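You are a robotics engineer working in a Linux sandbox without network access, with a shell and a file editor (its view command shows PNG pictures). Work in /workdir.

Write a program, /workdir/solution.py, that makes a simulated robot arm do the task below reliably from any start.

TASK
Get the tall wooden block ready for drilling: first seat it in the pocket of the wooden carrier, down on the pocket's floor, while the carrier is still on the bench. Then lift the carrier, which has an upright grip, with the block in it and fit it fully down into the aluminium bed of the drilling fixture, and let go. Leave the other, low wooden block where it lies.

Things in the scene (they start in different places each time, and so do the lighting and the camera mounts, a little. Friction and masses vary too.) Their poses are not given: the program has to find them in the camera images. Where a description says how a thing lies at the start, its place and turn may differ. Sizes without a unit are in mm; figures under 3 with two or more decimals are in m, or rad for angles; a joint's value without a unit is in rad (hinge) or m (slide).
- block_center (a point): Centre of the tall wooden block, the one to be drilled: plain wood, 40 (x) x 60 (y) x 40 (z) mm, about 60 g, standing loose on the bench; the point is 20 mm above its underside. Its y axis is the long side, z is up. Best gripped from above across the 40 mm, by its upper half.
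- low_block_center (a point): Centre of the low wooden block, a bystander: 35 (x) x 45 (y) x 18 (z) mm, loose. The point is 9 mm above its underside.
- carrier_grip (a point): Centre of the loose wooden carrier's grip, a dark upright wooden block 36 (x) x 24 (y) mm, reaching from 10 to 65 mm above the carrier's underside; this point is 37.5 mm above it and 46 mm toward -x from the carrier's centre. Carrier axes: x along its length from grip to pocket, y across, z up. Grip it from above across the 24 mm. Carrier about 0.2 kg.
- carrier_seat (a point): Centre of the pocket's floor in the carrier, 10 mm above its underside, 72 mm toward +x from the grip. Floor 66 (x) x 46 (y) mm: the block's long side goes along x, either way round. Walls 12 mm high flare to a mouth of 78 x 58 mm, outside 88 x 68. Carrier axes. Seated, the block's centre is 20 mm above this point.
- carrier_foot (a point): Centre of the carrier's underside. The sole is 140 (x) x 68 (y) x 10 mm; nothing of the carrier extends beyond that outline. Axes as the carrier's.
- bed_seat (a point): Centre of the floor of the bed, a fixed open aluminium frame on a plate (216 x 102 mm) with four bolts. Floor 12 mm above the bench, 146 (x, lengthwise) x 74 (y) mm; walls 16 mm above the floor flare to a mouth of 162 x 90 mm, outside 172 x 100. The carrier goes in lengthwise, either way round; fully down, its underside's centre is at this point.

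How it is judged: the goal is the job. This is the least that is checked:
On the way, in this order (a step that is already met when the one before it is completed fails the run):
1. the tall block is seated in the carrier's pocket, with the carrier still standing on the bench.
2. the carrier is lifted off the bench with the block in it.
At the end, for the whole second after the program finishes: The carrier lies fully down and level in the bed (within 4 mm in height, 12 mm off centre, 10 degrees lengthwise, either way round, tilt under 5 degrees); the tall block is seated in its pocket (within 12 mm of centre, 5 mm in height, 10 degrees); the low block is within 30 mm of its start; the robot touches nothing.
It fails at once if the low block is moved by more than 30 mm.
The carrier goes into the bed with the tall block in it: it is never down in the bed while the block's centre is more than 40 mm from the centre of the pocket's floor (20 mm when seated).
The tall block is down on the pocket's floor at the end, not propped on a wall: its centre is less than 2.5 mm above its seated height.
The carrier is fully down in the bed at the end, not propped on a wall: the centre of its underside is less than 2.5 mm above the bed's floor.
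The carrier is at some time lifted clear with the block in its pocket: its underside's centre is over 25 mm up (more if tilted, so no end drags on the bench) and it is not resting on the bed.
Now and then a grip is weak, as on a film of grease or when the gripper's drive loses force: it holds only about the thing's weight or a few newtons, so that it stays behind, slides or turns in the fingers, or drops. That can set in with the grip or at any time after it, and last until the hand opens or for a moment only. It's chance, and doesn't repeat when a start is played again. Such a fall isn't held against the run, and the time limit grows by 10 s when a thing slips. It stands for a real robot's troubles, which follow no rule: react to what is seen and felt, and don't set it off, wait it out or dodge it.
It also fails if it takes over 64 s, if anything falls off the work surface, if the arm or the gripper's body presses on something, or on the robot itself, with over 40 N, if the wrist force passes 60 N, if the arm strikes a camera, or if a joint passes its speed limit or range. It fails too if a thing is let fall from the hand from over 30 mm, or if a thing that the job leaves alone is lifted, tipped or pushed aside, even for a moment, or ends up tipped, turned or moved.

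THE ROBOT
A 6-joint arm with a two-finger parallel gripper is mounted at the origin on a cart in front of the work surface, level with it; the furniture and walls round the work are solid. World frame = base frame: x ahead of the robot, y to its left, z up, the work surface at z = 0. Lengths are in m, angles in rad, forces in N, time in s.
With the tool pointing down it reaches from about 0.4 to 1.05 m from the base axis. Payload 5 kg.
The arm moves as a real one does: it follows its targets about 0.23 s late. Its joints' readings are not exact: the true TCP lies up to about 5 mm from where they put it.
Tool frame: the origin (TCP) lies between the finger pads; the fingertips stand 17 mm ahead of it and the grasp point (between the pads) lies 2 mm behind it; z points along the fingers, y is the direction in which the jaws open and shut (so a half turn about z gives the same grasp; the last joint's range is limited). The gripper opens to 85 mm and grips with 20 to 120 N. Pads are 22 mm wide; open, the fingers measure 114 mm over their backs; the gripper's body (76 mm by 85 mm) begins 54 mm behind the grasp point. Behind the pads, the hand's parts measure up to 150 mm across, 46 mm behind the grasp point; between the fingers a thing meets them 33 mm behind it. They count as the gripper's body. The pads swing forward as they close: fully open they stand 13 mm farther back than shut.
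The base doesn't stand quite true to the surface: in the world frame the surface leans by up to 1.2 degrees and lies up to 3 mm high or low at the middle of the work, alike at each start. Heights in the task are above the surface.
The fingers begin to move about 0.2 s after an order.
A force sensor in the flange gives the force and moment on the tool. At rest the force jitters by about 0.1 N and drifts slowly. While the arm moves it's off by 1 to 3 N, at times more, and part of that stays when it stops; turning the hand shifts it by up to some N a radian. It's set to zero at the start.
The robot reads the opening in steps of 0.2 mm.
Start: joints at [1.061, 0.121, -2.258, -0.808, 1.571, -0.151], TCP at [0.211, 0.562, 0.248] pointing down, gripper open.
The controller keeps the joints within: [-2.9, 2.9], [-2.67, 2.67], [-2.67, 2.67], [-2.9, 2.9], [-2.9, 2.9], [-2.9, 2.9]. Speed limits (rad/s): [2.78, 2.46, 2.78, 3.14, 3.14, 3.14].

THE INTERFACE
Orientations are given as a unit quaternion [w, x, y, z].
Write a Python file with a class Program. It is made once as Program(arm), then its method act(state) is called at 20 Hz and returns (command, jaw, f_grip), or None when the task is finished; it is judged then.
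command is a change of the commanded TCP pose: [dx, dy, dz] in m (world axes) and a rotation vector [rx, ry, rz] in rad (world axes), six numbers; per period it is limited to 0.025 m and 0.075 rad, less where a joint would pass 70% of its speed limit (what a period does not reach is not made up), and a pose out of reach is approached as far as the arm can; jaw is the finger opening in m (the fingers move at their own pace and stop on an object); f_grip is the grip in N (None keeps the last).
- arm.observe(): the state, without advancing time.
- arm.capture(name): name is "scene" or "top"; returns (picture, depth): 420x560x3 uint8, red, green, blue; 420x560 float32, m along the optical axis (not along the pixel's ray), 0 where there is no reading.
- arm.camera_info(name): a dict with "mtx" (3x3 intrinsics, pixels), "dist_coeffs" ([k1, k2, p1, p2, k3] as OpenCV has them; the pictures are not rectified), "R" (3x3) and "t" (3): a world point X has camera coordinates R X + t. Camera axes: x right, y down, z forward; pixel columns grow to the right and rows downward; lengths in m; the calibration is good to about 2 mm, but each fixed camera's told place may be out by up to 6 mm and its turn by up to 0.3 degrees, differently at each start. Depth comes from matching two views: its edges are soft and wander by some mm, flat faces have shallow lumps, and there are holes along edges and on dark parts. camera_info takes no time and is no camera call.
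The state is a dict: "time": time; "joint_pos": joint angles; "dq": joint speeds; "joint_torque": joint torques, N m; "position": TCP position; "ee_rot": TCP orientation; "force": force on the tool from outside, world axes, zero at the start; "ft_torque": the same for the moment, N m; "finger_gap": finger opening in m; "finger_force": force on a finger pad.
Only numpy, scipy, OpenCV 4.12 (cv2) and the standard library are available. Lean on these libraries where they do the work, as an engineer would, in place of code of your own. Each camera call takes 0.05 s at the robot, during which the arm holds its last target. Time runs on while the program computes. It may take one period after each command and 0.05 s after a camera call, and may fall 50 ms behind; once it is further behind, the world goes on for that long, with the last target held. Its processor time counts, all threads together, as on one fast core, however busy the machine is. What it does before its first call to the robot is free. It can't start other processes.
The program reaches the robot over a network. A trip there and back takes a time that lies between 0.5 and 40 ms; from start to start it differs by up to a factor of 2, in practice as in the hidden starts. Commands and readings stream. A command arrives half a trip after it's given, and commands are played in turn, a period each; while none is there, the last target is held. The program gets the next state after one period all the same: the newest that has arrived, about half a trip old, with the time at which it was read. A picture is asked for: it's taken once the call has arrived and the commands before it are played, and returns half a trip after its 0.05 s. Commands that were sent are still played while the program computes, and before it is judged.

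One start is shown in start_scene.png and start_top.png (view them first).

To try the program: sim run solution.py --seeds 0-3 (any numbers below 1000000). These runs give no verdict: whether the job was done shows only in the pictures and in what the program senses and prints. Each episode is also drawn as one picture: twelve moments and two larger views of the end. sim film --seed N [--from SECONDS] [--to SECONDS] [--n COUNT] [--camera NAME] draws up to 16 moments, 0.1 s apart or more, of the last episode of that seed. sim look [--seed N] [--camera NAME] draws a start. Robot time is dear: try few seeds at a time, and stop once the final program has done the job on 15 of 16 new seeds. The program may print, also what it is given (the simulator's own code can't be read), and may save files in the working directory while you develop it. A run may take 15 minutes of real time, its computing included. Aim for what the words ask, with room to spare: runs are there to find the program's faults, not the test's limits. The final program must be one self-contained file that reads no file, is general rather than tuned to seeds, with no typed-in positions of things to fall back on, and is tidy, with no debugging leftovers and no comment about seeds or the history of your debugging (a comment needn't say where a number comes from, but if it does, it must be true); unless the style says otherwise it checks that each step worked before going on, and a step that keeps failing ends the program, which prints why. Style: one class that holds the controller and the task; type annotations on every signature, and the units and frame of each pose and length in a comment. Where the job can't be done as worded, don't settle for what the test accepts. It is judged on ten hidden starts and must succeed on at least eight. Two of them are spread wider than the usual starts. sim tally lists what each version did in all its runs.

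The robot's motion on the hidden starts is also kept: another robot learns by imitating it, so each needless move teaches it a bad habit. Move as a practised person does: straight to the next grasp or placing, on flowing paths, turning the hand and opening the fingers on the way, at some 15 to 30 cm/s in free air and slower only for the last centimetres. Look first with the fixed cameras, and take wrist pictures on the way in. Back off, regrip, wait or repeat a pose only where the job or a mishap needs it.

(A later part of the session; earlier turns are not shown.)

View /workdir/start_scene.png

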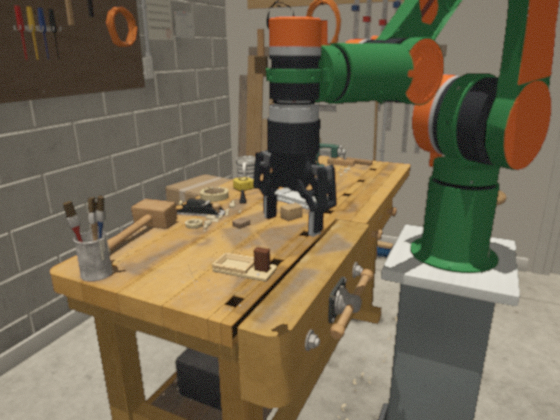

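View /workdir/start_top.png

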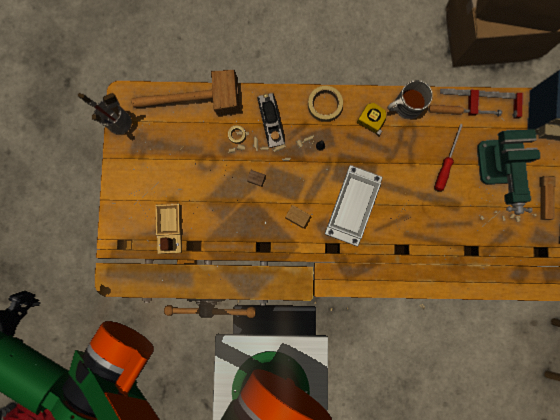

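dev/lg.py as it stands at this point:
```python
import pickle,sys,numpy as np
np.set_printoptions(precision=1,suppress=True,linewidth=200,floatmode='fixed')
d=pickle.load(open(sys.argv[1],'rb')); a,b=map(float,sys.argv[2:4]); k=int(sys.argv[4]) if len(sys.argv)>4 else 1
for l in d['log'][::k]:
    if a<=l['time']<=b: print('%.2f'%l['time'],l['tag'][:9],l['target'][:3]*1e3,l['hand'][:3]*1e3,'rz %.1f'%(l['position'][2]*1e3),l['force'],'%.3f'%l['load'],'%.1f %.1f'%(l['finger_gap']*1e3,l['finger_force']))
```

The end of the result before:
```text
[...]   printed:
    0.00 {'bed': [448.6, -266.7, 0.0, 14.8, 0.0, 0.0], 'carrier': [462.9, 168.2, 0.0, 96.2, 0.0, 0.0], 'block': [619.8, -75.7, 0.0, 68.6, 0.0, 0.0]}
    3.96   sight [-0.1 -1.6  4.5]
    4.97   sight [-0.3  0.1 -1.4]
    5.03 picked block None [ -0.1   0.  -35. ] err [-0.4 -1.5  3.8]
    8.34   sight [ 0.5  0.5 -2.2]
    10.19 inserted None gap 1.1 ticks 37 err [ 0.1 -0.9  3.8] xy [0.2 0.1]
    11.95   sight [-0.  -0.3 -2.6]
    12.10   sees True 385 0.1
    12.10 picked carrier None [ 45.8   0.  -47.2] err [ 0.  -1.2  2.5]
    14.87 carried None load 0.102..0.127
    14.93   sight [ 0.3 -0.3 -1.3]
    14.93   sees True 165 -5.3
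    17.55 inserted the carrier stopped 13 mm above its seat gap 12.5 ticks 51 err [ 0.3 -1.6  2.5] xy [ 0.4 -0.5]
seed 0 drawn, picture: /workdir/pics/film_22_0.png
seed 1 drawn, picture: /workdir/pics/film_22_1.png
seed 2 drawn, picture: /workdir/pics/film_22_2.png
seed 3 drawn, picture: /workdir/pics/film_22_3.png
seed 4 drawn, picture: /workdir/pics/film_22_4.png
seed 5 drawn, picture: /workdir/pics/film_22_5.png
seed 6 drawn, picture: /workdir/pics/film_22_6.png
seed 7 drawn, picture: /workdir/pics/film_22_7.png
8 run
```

```bash
cd /workdir; python3 dev/lg.py data/r1799217156466623168.pkl 8.9 10.6; echo; python3 dev/lg.py data/r1799217175518126814.pkl 8.5 10.9; ls -lt data | head -5; sim film --seed 7 --from 14.5 --to 17.6 --n 8
```

View /workdir/pics/film_22_7.png

```text
8.94 insert bl [529.9 281.1  51.8] [529.9 281.2  55.3] rz 55.0 [-7.5  0.6 -0.1] 0.060 38.5 56.4
8.99 insert bl [529.9 281.1  51.2] [529.9 281.2  54.8] rz 54.4 [-7.2  1.3 -0.6] 0.063 38.5 56.4
9.04 insert bl [529.9 281.1  50.6] [529.9 281.2  54.2] rz 53.8 [-7.0  0.7 -0.7] 0.065 38.5 56.4
9.09 insert bl [529.9 281.1  50.0] [529.9 281.2  53.6] rz 53.2 [-6.8  0.5 -0.5] 0.069 38.5 56.4
9.14 insert bl [529.9 281.1  49.4] [529.9 281.2  52.9] rz 52.6 [-6.7  0.6  0.1] 0.068 38.5 56.4
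9.19 insert bl [529.9 281.1  48.9] [529.9 281.2  52.3] rz 52.0 [-6.7  0.4  0.3] 0.063 38.5 56.4
9.24 insert bl [529.9 281.1  48.3] [529.9 281.2  51.8] rz 51.4 [-6.9  0.9 -0.1] 0.060 38.5 56.4
9.29 insert bl [529.9 281.1  47.8] [529.9 281.2  51.2] rz 50.8 [-7.3  1.8 -0.2] 0.059 38.5 56.4
9.34 insert bl [529.9 281.1  47.3] [529.9 281.2  50.6] rz 50.2 [-7.3  0.9 -0.1] 0.059 38.5 56.4
9.39 insert bl [529.9 281.1  46.9] [529.9 281.2  50.0] rz 49.6 [-7.4  1.0 -0.1] 0.067 38.5 56.5
9.44 insert bl [529.9 281.1  50.0] [530.1 281.3  49.7] rz 49.3 [-11.6   0.3  19.1] 0.210 38.5 58.7
9.49 insert bl [529.9 281.1  50.0] [530.6 281.4  49.7] rz 49.3 [-11.2   0.4  19.3] 0.362 38.5 58.8
9.54 insert bl [528.2 280.9  50.0] [531.0 281.5  49.7] rz 49.3 [-13.5   0.1  29.1] 0.641 38.5 59.9
9.59 insert bl [526.6 280.7  50.0] [531.1 281.6  49.7] rz 49.3 [-12.2   0.0  24.1] 0.858 38.5 59.3
9.64 insert bl [526.6 280.7  50.0] [531.1 281.5  49.7] rz 49.3 [-9.1  0.2 14.6] 0.785 38.5 58.2
9.69 insert bl [526.6 280.7  50.0] [531.1 281.5  49.8] rz 49.4 [-5.5  1.0  2.7] 0.555 38.5 56.8
9.74 insert bl [526.6 280.7  50.0] [530.8 281.5  49.9] rz 49.6 [-6.5  1.0  1.1] 0.282 38.5 56.5
9.79 insert bl [526.6 280.7  50.0] [530.0 281.4  49.9] rz 49.5 [-7.0  0.5  0.9] 0.071 38.5 56.5
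9.84 insert bl [526.6 280.7  50.0] [529.0 281.1  49.8] rz 49.4 [-6.3  0.8  3.5] -0.075 38.5 56.9
9.89 insert bl [526.6 280.7  49.9] [528.1 281.0  49.8] rz 49.4 [-6.2  0.7  2.9] -0.103 38.5 57.0
9.94 insert bl [526.6 280.7  49.6] [527.5 280.8  49.9] rz 49.5 [-7.2  0.8  1.1] -0.148 38.5 56.7
9.99 insert bl [526.6 280.7  49.1] [527.1 280.8  50.0] rz 49.6 [-7.5  0.4 -0.2] -0.150 38.5 56.6
10.04 insert bl [526.6 280.7  48.7] [526.9 280.7  50.0] rz 49.6 [-6.9  0.1 -0.4] -0.083 38.5 56.5
10.09 insert bl [526.6 280.7  48.3] [526.9 280.7  50.0] rz 49.6 [-7.0  0.7 -0.9] -0.004 38.5 56.5
10.14 insert bl [526.6 280.7  47.8] [527.0 280.8  50.2] rz 49.8 [-6.9  0.2 -0.6] 0.039 38.5 56.5
10.19 insert bl [526.6 280.7  47.4] [527.1 280.8  50.3] rz 49.9 [-6.6  0.9 -0.7] 0.062 38.5 56.5
10.24 insert bl [526.6 280.7  46.9] [527.2 280.8  50.2] rz 49.8 [-6.7  0.5 -0.5] 0.078 38.5 56.5
10.29 insert bl [526.6 280.7  46.5] [527.1 280.8  49.9] rz 49.5 [-7.2  0.7  2.6] 0.109 38.5 56.9
10.34 release [526.6 280.7  50.0] [527.1 280.9  49.7] rz 49.3 [-13.0  -0.2  27.0] 0.352 38.5 59.7
10.39 release [526.6 280.7  50.0] [527.3 281.0  49.7] rz 49.3 [-15.0  -1.9  34.2] 0.659 38.5 60.5
10.44 release [526.6 280.7  50.0] [527.5 281.0  49.6] rz 49.2 [-18.0  -2.9  47.3] 1.127 38.5 62.0
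10.49 release [526.6 280.7  50.0] [527.5 281.0  49.6] rz 49.2 [-17.0  -3.2  40.1] 1.496 38.5 61.3
10.54 release [526.6 280.7  50.0] [527.4 281.0  49.7] rz 49.3 [-8.7 -1.1 27.2] 1.275 38.5 59.7
10.59 pick carr [526.7 280.7  50.0] [527.0 280.9  49.4] rz 49.0 [-6.8  0.7 -0.3] 0.000 42.1 0.0

8.53 insert bl [ 527.4 -150.7   49.4] [ 527.4 -150.7   52.8] rz 55.6 [ 1.7  6.2 -0.7] 0.131 39.7 15.9
8.58 insert bl [ 527.4 -150.7   48.8] [ 527.4 -150.7   52.2] rz 55.0 [ 1.6  5.8 -0.8] 0.131 39.7 15.9
8.63 insert bl [ 527.4 -150.7   48.2] [ 527.4 -150.7   51.6] rz 54.5 [ 1.6  5.3 -0.7] 0.133 39.7 15.9
8.68 insert bl [ 527.4 -150.7   47.7] [ 527.4 -150.7   51.0] rz 53.9 [ 2.0  5.7 -0.5] 0.137 39.7 15.9
8.73 insert bl [ 527.4 -150.7   47.3] [ 527.4 -150.7   50.4] rz 53.3 [ 1.8  5.4 -0.9] 0.138 39.7 15.9
8.78 insert bl [ 527.4 -150.7   46.9] [ 527.4 -150.7   49.8] rz 52.7 [ 1.7  5.7 -0.3] 0.135 39.7 15.9
8.83 insert bl [ 527.4 -150.7   46.5] [ 527.4 -150.7   49.3] rz 52.1 [ 1.3  5.1 -0.6] 0.136 39.7 15.9
8.88 insert bl [ 527.4 -150.7   46.1] [ 527.4 -150.7   48.7] rz 51.6 [ 1.7  5.4 -0.1] 0.131 39.7 15.9
8.93 insert bl [ 527.4 -150.7   45.8] [ 527.4 -150.6   48.2] rz 51.1 [ 1.5  5.1 -0.3] 0.128 39.7 15.9
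8.98 insert bl [ 527.4 -150.7   45.5] [ 527.4 -150.6   47.7] rz 50.6 [ 1.5  5.0 -0.7] 0.128 39.7 15.9
9.03 insert bl [ 527.4 -150.7   45.2] [ 527.4 -150.6   47.3] rz 50.1 [ 1.9  5.2 -0.4] 0.128 39.7 15.9
9.08 insert bl [ 527.4 -150.7   44.9] [ 527.4 -150.6   46.9] rz 49.8 [ 1.6  5.5 -0.1] 0.131 39.7 15.9
9.13 insert bl [ 527.4 -150.7   44.6] [ 527.4 -150.6   46.5] rz 49.4 [ 1.9  5.6 -0.0] 0.132 39.7 15.9
9.18 insert bl [ 527.4 -150.7   44.3] [ 527.4 -150.6   46.2] rz 49.1 [1.2 5.8 0.0] 0.129 39.7 15.9
9.23 insert bl [ 527.4 -150.7   44.1] [ 527.4 -150.6   46.0] rz 48.8 [1.9 5.7 0.4] 0.127 39.7 15.9
9.28 insert bl [ 527.4 -150.7   43.8] [ 527.4 -150.7   45.7] rz 48.5 [ 1.6  5.5 -0.7] 0.123 39.7 15.9
9.33 insert bl [ 527.4 -150.7   43.5] [ 527.5 -150.7   45.4] rz 48.3 [1.7 5.5 0.1] 0.121 39.7 15.9
9.38 insert bl [ 527.4 -150.7   43.2] [ 527.5 -150.7   45.1] rz 48.0 [1.1 5.6 0.1] 0.122 39.7 15.9
9.43 insert bl [ 527.4 -150.7   42.9] [ 527.5 -150.7   44.8] rz 47.6 [ 1.0  6.1 -0.3] 0.119 39.7 15.9
9.48 insert bl [ 527.4 -150.7   42.6] [ 527.5 -150.7   44.5] rz 47.4 [1.2 4.9 2.6] 0.113 39.7 15.6
9.53 insert bl [ 527.4 -150.7   42.3] [ 527.5 -150.7   44.2] rz 47.1 [1.1 5.3 2.9] 0.105 39.7 15.8
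9.58 insert bl [ 527.4 -150.7   42.0] [ 527.6 -150.7   44.0] rz 46.8 [1.5 4.8 2.7] 0.102 39.7 15.9
9.63 insert bl [ 527.4 -150.7   41.7] [ 527.6 -150.7   43.6] rz 46.5 [1.7 5.1 2.5] 0.107 39.7 16.1
9.68 insert bl [ 527.4 -150.7   41.4] [ 527.5 -150.7   43.3] rz 46.2 [1.8 4.9 2.6] 0.122 39.7 16.1
9.73 insert bl [ 527.4 -150.7   41.1] [ 527.5 -150.7   43.0] rz 45.9 [1.4 4.5 2.2] 0.136 39.7 16.0
9.78 insert bl [ 527.4 -150.7   40.8] [ 527.5 -150.7   42.7] rz 45.6 [1.6 4.4 2.0] 0.146 39.7 15.9
9.83 insert bl [ 527.4 -150.7   40.5] [ 527.5 -150.6   42.4] rz 45.2 [2.1 4.6 1.8] 0.152 39.7 15.9
9.88 insert bl [ 527.4 -150.7   40.2] [ 527.5 -150.6   42.0] rz 44.9 [1.6 4.4 2.5] 0.152 39.7 15.9
9.93 insert bl [ 527.4 -150.7   39.9] [ 527.4 -150.6   41.7] rz 44.6 [1.7 4.9 2.4] 0.149 39.7 15.9
9.98 insert bl [ 527.4 -150.7   39.7] [ 527.4 -150.6   41.4] rz 44.3 [2.1 4.1 2.1] 0.147 39.7 15.9
10.03 insert bl [ 527.4 -150.7   39.4] [ 527.4 -150.6   41.1] rz 44.0 [1.4 5.1 1.7] 0.139 39.7 15.9
10.08 insert bl [ 527.4 -150.7   39.3] [ 527.4 -150.6   40.8] rz 43.7 [1.2 5.6 1.7] 0.136 39.7 15.9
10.13 insert bl [ 527.4 -150.7   39.1] [ 527.4 -150.6   40.5] rz 43.4 [1.3 4.8 1.9] 0.135 39.7 15.9
10.18 insert bl [ 527.4 -150.7   39.1] [ 527.4 -150.6   40.3] rz 43.1 [1.4 5.2 2.2] 0.130 39.7 15.9
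10.23 insert bl [ 527.4 -150.7   39.0] [ 527.4 -150.6   40.0] rz 42.9 [1.3 5.6 1.9] 0.129 39.7 15.9
10.28 insert bl [ 527.4 -150.7   39.0] [ 527.4 -150.6   39.8] rz 42.6 [1.3 4.9 2.2] 0.126 39.7 15.9
10.33 insert bl [ 527.4 -150.7   39.0] [ 527.4 -150.6   39.6] rz 42.4 [0.4 4.7 2.3] 0.123 39.7 15.9
10.38 insert bl [ 527.4 -150.7   39.0] [ 527.4 -150.6   39.4] rz 42.3 [1.2 4.8 2.4] 0.121 39.7 15.9
10.43 insert bl [ 527.4 -150.7   39.0] [ 527.4 -150.6   39.3] rz 42.2 [0.4 4.9 2.1] 0.117 39.7 15.9
10.48 insert bl [ 527.4 -150.7   39.0] [ 527.4 -150.6   39.3] rz 42.2 [0.9 4.9 2.4] 0.105 39.7 15.9
10.53 insert bl [ 527.4 -150.7   39.0] [ 527.4 -150.6   39.3] rz 42.1 [0.3 5.0 2.5] 0.086 39.7 15.9
10.58 insert bl [ 527.4 -150.7   39.0] [ 527.4 -150.6   39.3] rz 42.1 [0.6 5.3 2.2] 0.061 39.7 15.9
10.63 release [ 527.4 -150.7   39.0] [ 527.4 -150.6   39.3] rz 42.1 [0.3 5.4 1.8] 0.040 39.7 15.9
10.68 release [ 527.4 -150.7   39.0] [ 527.4 -150.6   39.3] rz 42.1 [0.3 5.5 2.2] 0.025 39.7 15.9
10.73 release [ 527.4 -150.7   39.0] [ 527.4 -150.6   39.3] rz 42.1 [0.8 5.3 2.4] 0.017 39.7 15.9
10.78 release [ 527.4 -150.7   39.0] [ 527.4 -150.6   39.3] rz 42.1 [0.5 5.3 2.2] 0.019 39.7 15.9
10.83 release [ 527.4 -150.7   39.0] [ 527.4 -150.6   39.2] rz 42.1 [1.0 5.2 2.5] 0.029 39.7 15.9
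10.88 look [ 527.4 -150.7   39.1] [ 527.4 -150.5   39.2] rz 42.1 [0.7 5.7 1.0] 0.000 44.4 0.0
total 470632
-rw-r--r-- 1 agent agent 26691226 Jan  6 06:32 r1799217175518126814.pkl
-rw-r--r-- 1 agent agent 21684863 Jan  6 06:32 r1799217171691654297.pkl
-rw-r--r-- 1 agent agent 20026879 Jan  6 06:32 r1799217171449452444.pkl
-rw-r--r-- 1 agent agent 20018442 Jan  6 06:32 r1799217159960397227.pkl
picture: /workdir/pics/part_0_7.png
```

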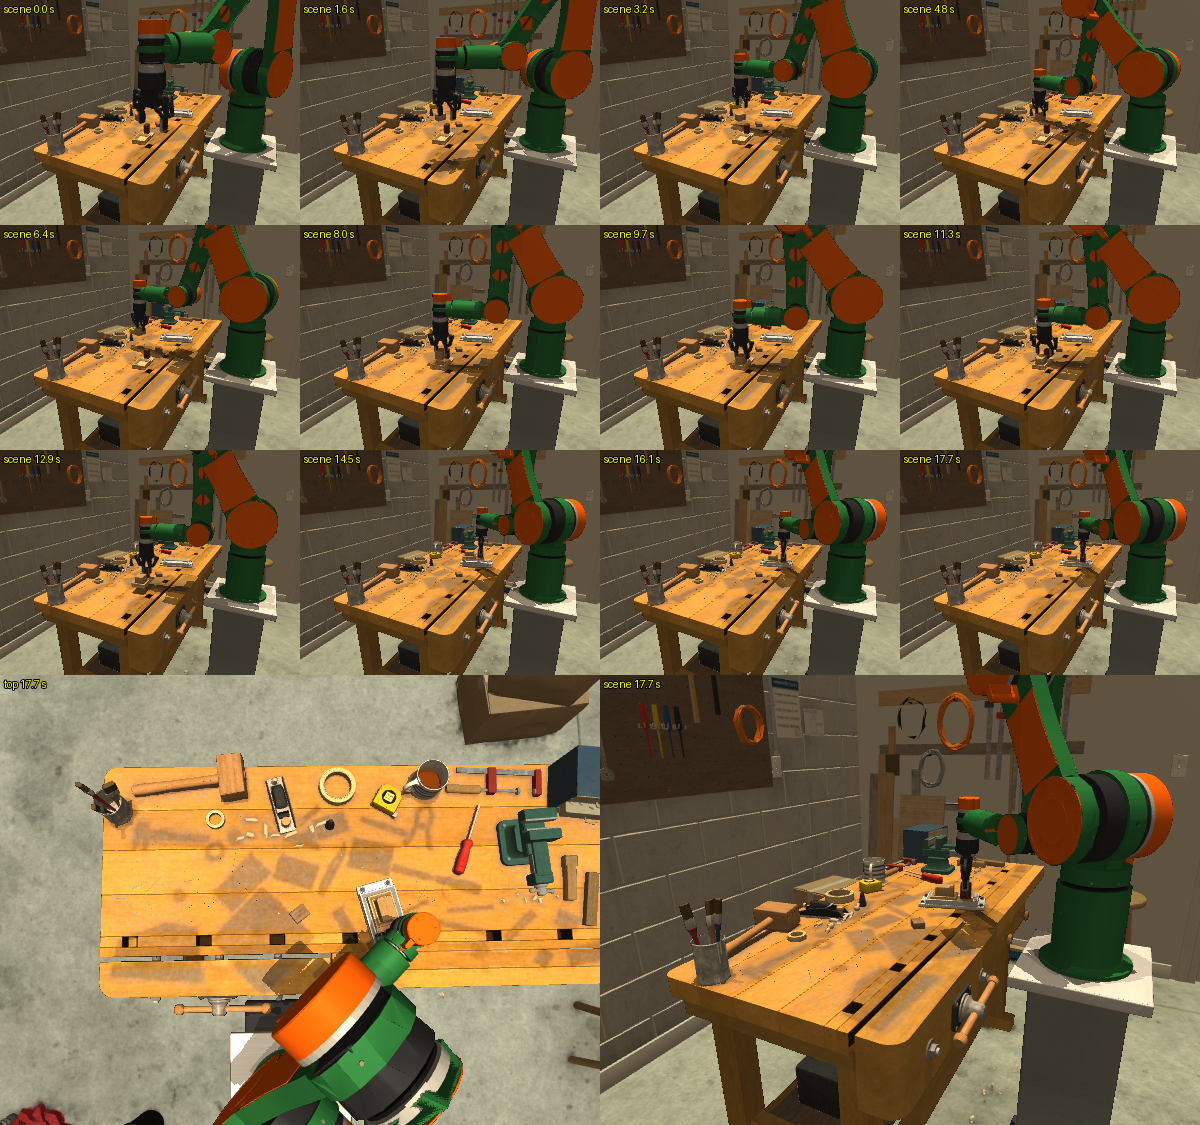

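View /workdir/pics/part_0_7.png

```bash
cd /workdir; python3 dev/lg.py data/r1799217156466623168.pkl 4.4 5.6;echo; python3 dev/lg.py data/r1799217175518126814.pkl 4 8.5 2; echo;  python3 dev/lg.py data/r1799217171449452444.pkl 2.8 5.6 2
```

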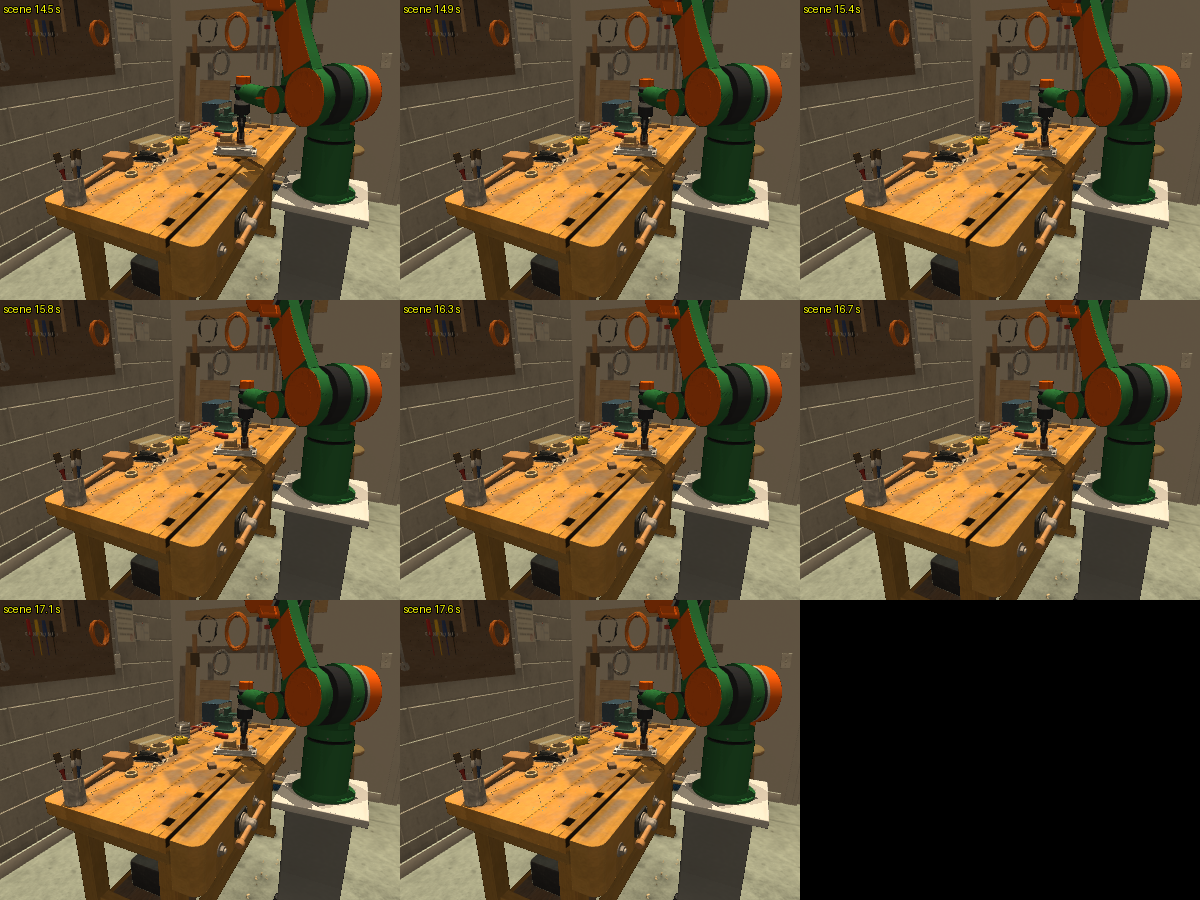

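```text
4.41 pick bloc [ 462.1 -101.4   34.0] [ 460.9 -101.0   36.8] rz 38.7 [1.5 3.8 0.1] -0.028 67.9 0.0
4.46 pick bloc [ 462.1 -101.4   34.0] [ 460.9 -101.0   35.6] rz 37.5 [ 1.7  3.0 -0.1] -0.017 67.9 0.0
4.51 pick bloc [ 462.1 -101.4   34.0] [ 461.1 -101.1   35.1] rz 37.0 [ 2.0  3.0 -0.6] -0.012 67.9 0.0
4.56 pick bloc [ 462.1 -101.4   34.0] [ 461.5 -101.2   35.1] rz 36.9 [ 2.1  3.6 -0.5] -0.011 67.9 0.0
4.61 pick bloc [ 462.1 -101.4   34.0] [ 461.9 -101.4   35.3] rz 37.1 [ 1.9  3.4 -0.1] -0.014 67.9 0.0
4.66 pick bloc [ 462.1 -101.4   34.0] [ 462.3 -101.6   35.5] rz 37.4 [ 2.0  3.1 -0.4] -0.019 64.6 0.0
4.71 pick bloc [ 462.1 -101.4   34.0] [ 462.6 -101.7   35.7] rz 37.6 [ 2.0  3.0 -0.2] -0.025 57.5 0.0
4.76 pick bloc [ 461.9 -101.4   33.4] [ 462.4 -101.7   34.8] rz 37.6 [2.2 3.4 0.0] -0.000 50.0 0.0
4.88 carry blo [ 461.9 -101.4   33.5] [ 462.7 -101.8   35.1] rz 37.6 [1.0 4.5 8.7] -0.070 39.0 49.2
4.92 carry blo [ 461.9 -101.4   33.8] [ 462.8 -101.8   35.0] rz 37.5 [-3.9  7.2 28.7] -0.310 39.0 51.4
4.97 carry blo [ 461.9 -101.4   34.5] [ 462.8 -101.8   35.0] rz 37.5 [-2.9  6.2 23.2] -0.515 39.0 50.9
5.03 carry blo [ 461.9 -101.4   36.0] [ 462.8 -101.8   35.0] rz 37.5 [-3.1  6.5 23.7] -0.727 39.0 50.9
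5.08 carry blo [ 461.9 -101.4   38.4] [ 462.8 -101.8   35.0] rz 37.5 [-3.0  6.6 23.7] -0.868 39.0 50.9
5.12 carry blo [ 461.9 -101.4   41.7] [ 462.8 -101.8   35.1] rz 37.5 [-1.0  5.4 19.2] -0.771 39.0 50.6
5.17 carry blo [ 461.9 -101.4   46.0] [ 462.8 -101.8   35.1] rz 37.6 [4.4 3.0 9.3] -0.515 39.0 49.2
5.22 carry blo [ 461.9 -101.4   50.9] [ 462.6 -101.8   35.2] rz 37.7 [ 2.3  3.6 -0.2] -0.307 39.0 50.3
5.28 carry blo [ 461.9 -101.2   56.2] [ 462.5 -101.7   35.8] rz 38.3 [ 2.9  3.7 -0.5] -0.095 39.0 50.4
5.33 carry blo [ 462.0 -100.7   61.6] [ 462.1 -101.6   37.4] rz 39.9 [ 1.9  3.8 -0.4] 0.050 39.7 17.1
5.38 carry blo [462.2 -99.3  66.5] [ 461.8 -101.4   40.1] rz 42.5 [ 2.1  3.3 -1.5] -0.004 39.9 5.6
5.42 carry blo [462.7 -96.7  70.7] [ 461.5 -101.3   43.8] rz 46.2 [ 2.0  3.2 -1.4] 0.002 39.9 4.4
5.47 carry blo [463.5 -92.5  74.1] [ 461.5 -101.3   48.4] rz 50.9 [ 1.9  3.5 -1.4] 0.016 38.5 56.4
5.53 carry blo [464.5 -86.6  76.4] [ 461.9 -101.2   53.6] rz 56.1 [ 2.8  3.5 -0.4] 0.016 38.5 56.3
5.58 carry blo [465.8 -79.2  77.9] [ 462.6 -100.7   59.1] rz 61.5 [ 2.4  2.9 -0.5] 0.005 38.5 56.4

4.02 pick bloc [491.2 146.3  34.0] [491.7 146.4  35.5] rz 34.1 [4.0 7.2 0.1] 0.131 56.1 0.0
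4.17 carry blo [491.6 146.5  33.4] [492.5 146.6  35.0] rz 34.3 [2.8 6.9 4.9] -0.032 39.0 49.6
4.28 carry blo [491.6 146.5  34.6] [492.6 146.6  35.0] rz 34.2 [-0.6  7.0 19.1] -0.288 39.0 51.4
4.38 carry blo [491.6 146.5  38.7] [492.5 146.6  34.9] rz 34.1 [4.2 6.8 0.3] -0.248 39.2 39.5
4.47 carry blo [491.6 146.5  46.7] [492.1 146.6  34.5] rz 33.8 [4.0 7.0 0.6] 0.020 39.7 16.2
4.58 carry blo [491.6 146.5  57.8] [491.8 146.5  36.0] rz 35.2 [ 3.9  7.3 -0.6] 0.024 39.7 16.0
4.67 carry blo [491.6 146.5  69.9] [491.2 146.4  41.2] rz 40.5 [ 4.4  7.3 -1.5] 0.014 39.7 15.9
4.78 carry blo [491.6 146.5  82.0] [491.2 146.3  50.6] rz 49.9 [ 4.6  6.2 -1.0] 0.026 39.7 15.9
4.88 carry blo [491.6 146.3  94.2] [492.0 146.2  62.4] rz 61.7 [ 5.2  7.6 -0.5] 0.026 39.7 15.9
4.97 carry blo [491.9 143.9 105.2] [492.7 146.2  74.7] rz 74.0 [ 3.8  6.7 -1.2] 0.016 39.7 15.9
5.08 carry blo [492.9 135.1 113.2] [493.0 146.0  86.9] rz 86.2 [ 3.7  7.8 -1.2] 0.007 39.7 15.9
5.17 carry blo [495.0 118.0 117.4] [493.4 144.7  98.8] rz 98.0 [ 4.1  7.8 -0.3] 0.030 39.7 15.9
5.28 carry blo [497.8  94.6 118.5] [494.6 139.1 109.2] rz 108.6 [3.9 7.0 0.5] 0.067 39.7 15.9
5.38 carry blo [500.9  68.9 118.6] [496.6 127.2 116.7] rz 116.2 [2.8 8.9 0.2] 0.075 39.7 15.9
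5.47 carry blo [504.0  43.1 118.6] [498.8 109.1 120.3] rz 120.1 [ 4.5  6.7 -1.4] 0.064 39.7 15.9
5.58 carry blo [507.1  17.2 118.6] [501.2  86.6 121.2] rz 121.2 [ 4.1  7.1 -0.7] 0.064 39.7 15.9
5.67 carry blo [510.3  -8.6 118.6] [503.7  62.1 120.9] rz 121.2 [3.6 6.5 0.8] 0.058 39.7 15.9
5.78 carry blo [513.4 -34.4 118.6] [505.9  36.9 120.4] rz 121.0 [2.5 6.2 0.2] 0.041 39.7 15.9
5.88 carry blo [516.5 -60.3 118.6] [507.9  11.5 120.0] rz 120.9 [ 1.9  6.4 -0.8] 0.064 39.7 15.9
5.97 carry blo [519.6 -86.1 118.6] [511.2 -14.3 120.6] rz 121.8 [ 4.0  5.8 -0.7] 0.089 39.7 15.9
6.08 carry blo [ 522.6 -111.1  118.4] [514.6 -40.2 121.0] rz 122.5 [ 2.6  6.1 -0.7] 0.091 39.7 15.9
6.17 carry blo [ 525.1 -131.9  117.0] [517.7 -65.9 121.0] rz 122.8 [ 2.5  7.3 -1.6] 0.096 39.7 15.9
6.28 carry blo [ 526.7 -144.8  113.6] [520.7 -91.1 120.9] rz 123.0 [ 1.4  5.4 -1.0] 0.103 39.7 15.9
6.38 carry blo [ 527.3 -149.9  108.1] [ 523.6 -113.7  120.4] rz 122.8 [ 1.7  5.6 -0.8] 0.105 39.7 15.9
6.47 carry blo [ 527.4 -150.7  101.4] [ 525.6 -131.2  118.5] rz 121.2 [ 1.3  4.7 -1.3] 0.087 39.7 15.9
6.58 carry blo [ 527.4 -150.7   94.5] [ 526.7 -142.0  114.6] rz 117.3 [ 1.6  6.1 -0.8] 0.085 39.7 15.9
6.67 carry blo [ 527.4 -150.7   87.6] [ 527.2 -147.1  108.8] rz 111.6 [ 2.3  5.2 -0.5] 0.105 39.7 15.9
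6.78 carry blo [ 527.4 -150.7   80.8] [ 527.1 -148.7  101.0] rz 103.9 [ 1.3  6.1 -0.8] 0.122 39.7 15.9
6.88 carry blo [ 527.4 -150.7   74.5] [ 526.9 -149.1   92.8] rz 95.6 [ 2.0  5.4 -1.4] 0.129 39.7 15.9
6.97 carry blo [ 527.4 -150.7   69.5] [ 526.9 -149.4   85.3] rz 88.2 [ 2.3  4.6 -1.0] 0.137 39.7 15.9
7.08 carry blo [ 527.4 -150.7   66.4] [ 527.0 -149.8   78.9] rz 81.7 [1.2 5.3 0.1] 0.123 39.7 15.9
7.17 carry blo [ 527.4 -150.7   64.7] [ 527.1 -150.1   73.4] rz 76.3 [ 2.0  5.8 -0.4] 0.123 39.7 15.9
7.28 carry blo [ 527.4 -150.7   63.5] [ 527.0 -150.3   69.3] rz 72.1 [ 1.8  5.8 -0.1] 0.141 39.7 15.9
7.43 insert bl [ 527.4 -150.7   62.3] [ 524.8 -151.7   65.9] rz 68.8 [ 1.8  6.3 -0.7] 0.144 39.7 15.9
7.53 insert bl [ 527.4 -150.7   61.1] [ 525.2 -151.9   65.0] rz 67.9 [ 1.2  6.0 -0.9] 0.132 39.7 15.9
7.63 insert bl [ 527.4 -150.7   60.0] [ 526.3 -152.0   64.3] rz 67.2 [ 1.1  5.7 -1.4] 0.134 39.7 15.9
7.73 insert bl [ 527.4 -150.7   58.8] [ 527.3 -151.7   63.2] rz 66.1 [ 1.6  5.9 -1.0] 0.119 39.7 15.9
7.83 insert bl [ 527.4 -150.7   57.6] [ 527.4 -151.2   61.5] rz 64.4 [ 2.4  6.0 -1.1] 0.124 39.7 15.9
7.93 insert bl [ 527.4 -150.7   56.4] [ 527.2 -150.9   59.9] rz 62.7 [ 1.7  7.0 -0.6] 0.143 39.7 15.9
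8.03 insert bl [ 527.4 -150.7   55.2] [ 527.2 -150.7   58.6] rz 61.5 [ 2.0  7.0 -0.7] 0.144 39.7 15.9
8.13 insert bl [ 527.4 -150.7   54.1] [ 527.3 -150.8   57.5] rz 60.4 [ 2.1  6.4 -1.3] 0.140 39.7 15.9
8.23 insert bl [ 527.4 -150.7   52.9] [ 527.4 -150.8   56.4] rz 59.3 [ 2.3  6.7 -0.8] 0.137 39.7 15.9
8.33 insert bl [ 527.4 -150.7   51.7] [ 527.4 -150.7   55.2] rz 58.1 [ 1.6  7.4 -0.3] 0.132 39.7 15.9
8.43 insert bl [ 527.4 -150.7   50.5] [ 527.4 -150.7   54.0] rz 56.8 [ 2.0  6.7 -0.6] 0.129 39.7 15.9

2.84 pick bloc [431.4  15.1 102.8] [459.0  84.0 122.3] rz 125.5 [ 2.0 -3.6  0.6] -0.064 85.0 0.0
2.94 pick bloc [427.9   6.3  94.6] [461.3  57.1 115.8] rz 119.4 [ 2.3 -4.7 -1.2] -0.050 85.0 0.0
3.04 pick bloc [426.8   3.9  85.7] [462.4  34.5 108.9] rz 112.8 [ 2.2 -3.3  0.3] -0.037 85.0 0.0
3.14 pick bloc [426.8   3.8  76.5] [462.0  18.6 101.3] rz 105.5 [ 3.6 -3.5  0.5] -0.049 85.0 0.0
3.24 pick bloc [426.8   3.8  67.4] [460.6   9.7  92.9] rz 97.3 [ 2.9 -3.8  0.8] -0.062 85.0 0.0
3.34 pick bloc [426.8   3.8  58.6] [458.5   5.6  84.0] rz 88.4 [ 2.6 -3.1  0.3] -0.060 85.0 0.0
3.44 pick bloc [426.8   3.8  50.8] [454.7   0.8  71.9] rz 79.2 [ 2.8 -3.4  0.5] -0.052 85.0 0.0
3.60 pick bloc [426.8   3.8  44.4] [451.0   0.6  62.8] rz 64.7 [ 2.5 -4.3  0.1] -0.044 85.0 0.0
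3.70 pick bloc [426.8   3.8  39.5] [448.4   0.9  56.2] rz 58.1 [ 2.1 -3.4 -0.3] -0.077 85.0 0.0
3.80 pick bloc [426.8   3.8  36.2] [445.8   1.5  50.2] rz 52.0 [ 2.5 -3.8  0.2] -0.032 85.0 0.0
3.90 pick bloc [426.8   3.8  34.5] [442.3   2.2  43.5] rz 45.4 [ 2.7 -3.4 -0.1] -0.044 85.0 0.0
4.00 pick bloc [426.8   3.8  34.0] [439.3   2.9  38.3] rz 40.1 [ 2.2 -3.6 -0.0] -0.076 85.0 0.0
4.10 pick bloc [426.8   3.8  34.0] [437.8   3.2  35.5] rz 37.3 [ 2.7 -4.0 -0.0] -0.078 85.0 0.0
4.20 pick bloc [426.8   3.8  34.0] [437.6   3.3  35.0] rz 36.8 [ 3.3 -3.9  0.2] -0.066 85.0 0.0
4.30 pick bloc [426.8   3.8  34.0] [438.0   3.3  35.4] rz 37.2 [ 2.7 -4.0  0.5] -0.054 85.0 0.0
4.40 pick bloc [426.8   3.8  34.0] [438.2   3.5  35.6] rz 37.4 [ 2.8 -3.8  0.4] -0.043 75.0 0.0
4.57 pick bloc [426.8   3.8  34.0] [437.7   3.8  34.9] rz 36.7 [ 2.9 -4.4  0.2] -0.005 51.0 0.0
4.67 carry blo [426.8   3.8  34.1] [437.6   3.8  34.8] rz 36.5 [-3.2 -4.1 24.0] 0.223 39.2 46.8
4.77 carry blo [426.8   3.8  35.3] [437.7   3.8  34.8] rz 36.6 [ 4.0 -5.6  9.4] 0.173 39.0 50.7
4.87 carry blo [426.8   3.8  39.6] [437.7   3.8  34.8] rz 36.6 [ 3.8 -5.3 10.8] -0.180 39.0 50.8
4.97 carry blo [426.8   3.8  48.1] [437.6   3.9  34.8] rz 36.6 [ 4.1 -5.8 12.2] -0.289 39.0 51.0
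5.07 carry blo [427.7   2.9  59.2] [437.5   4.3  35.4] rz 37.1 [ 2.0 -4.6 -0.8] -0.201 39.0 50.1
5.17 carry blo [433.1  -2.4  69.4] [439.8   4.4  39.8] rz 41.6 [ 2.5 -4.2 -1.7] -0.069 39.0 50.1
5.27 carry blo [445.8 -16.2  75.8] [444.7   3.7  49.0] rz 50.8 [ 1.9 -4.0 -1.6] -0.040 39.0 50.1
5.37 carry blo [464.4 -38.9  78.3] [450.4   0.7  60.5] rz 62.4 [ 2.9 -3.6 -0.6] -0.007 39.0 50.1
5.47 carry blo [483.7 -66.8  78.7] [455.1  -8.2  70.8] rz 72.9 [ 3.1 -3.4  0.7] 0.024 39.0 50.1
5.57 carry blo [499.2 -96.2  78.7] [459.5 -23.4  75.7] rz 78.0 [ 2.3 -4.8  0.6] -0.007 39.0 50.1
```

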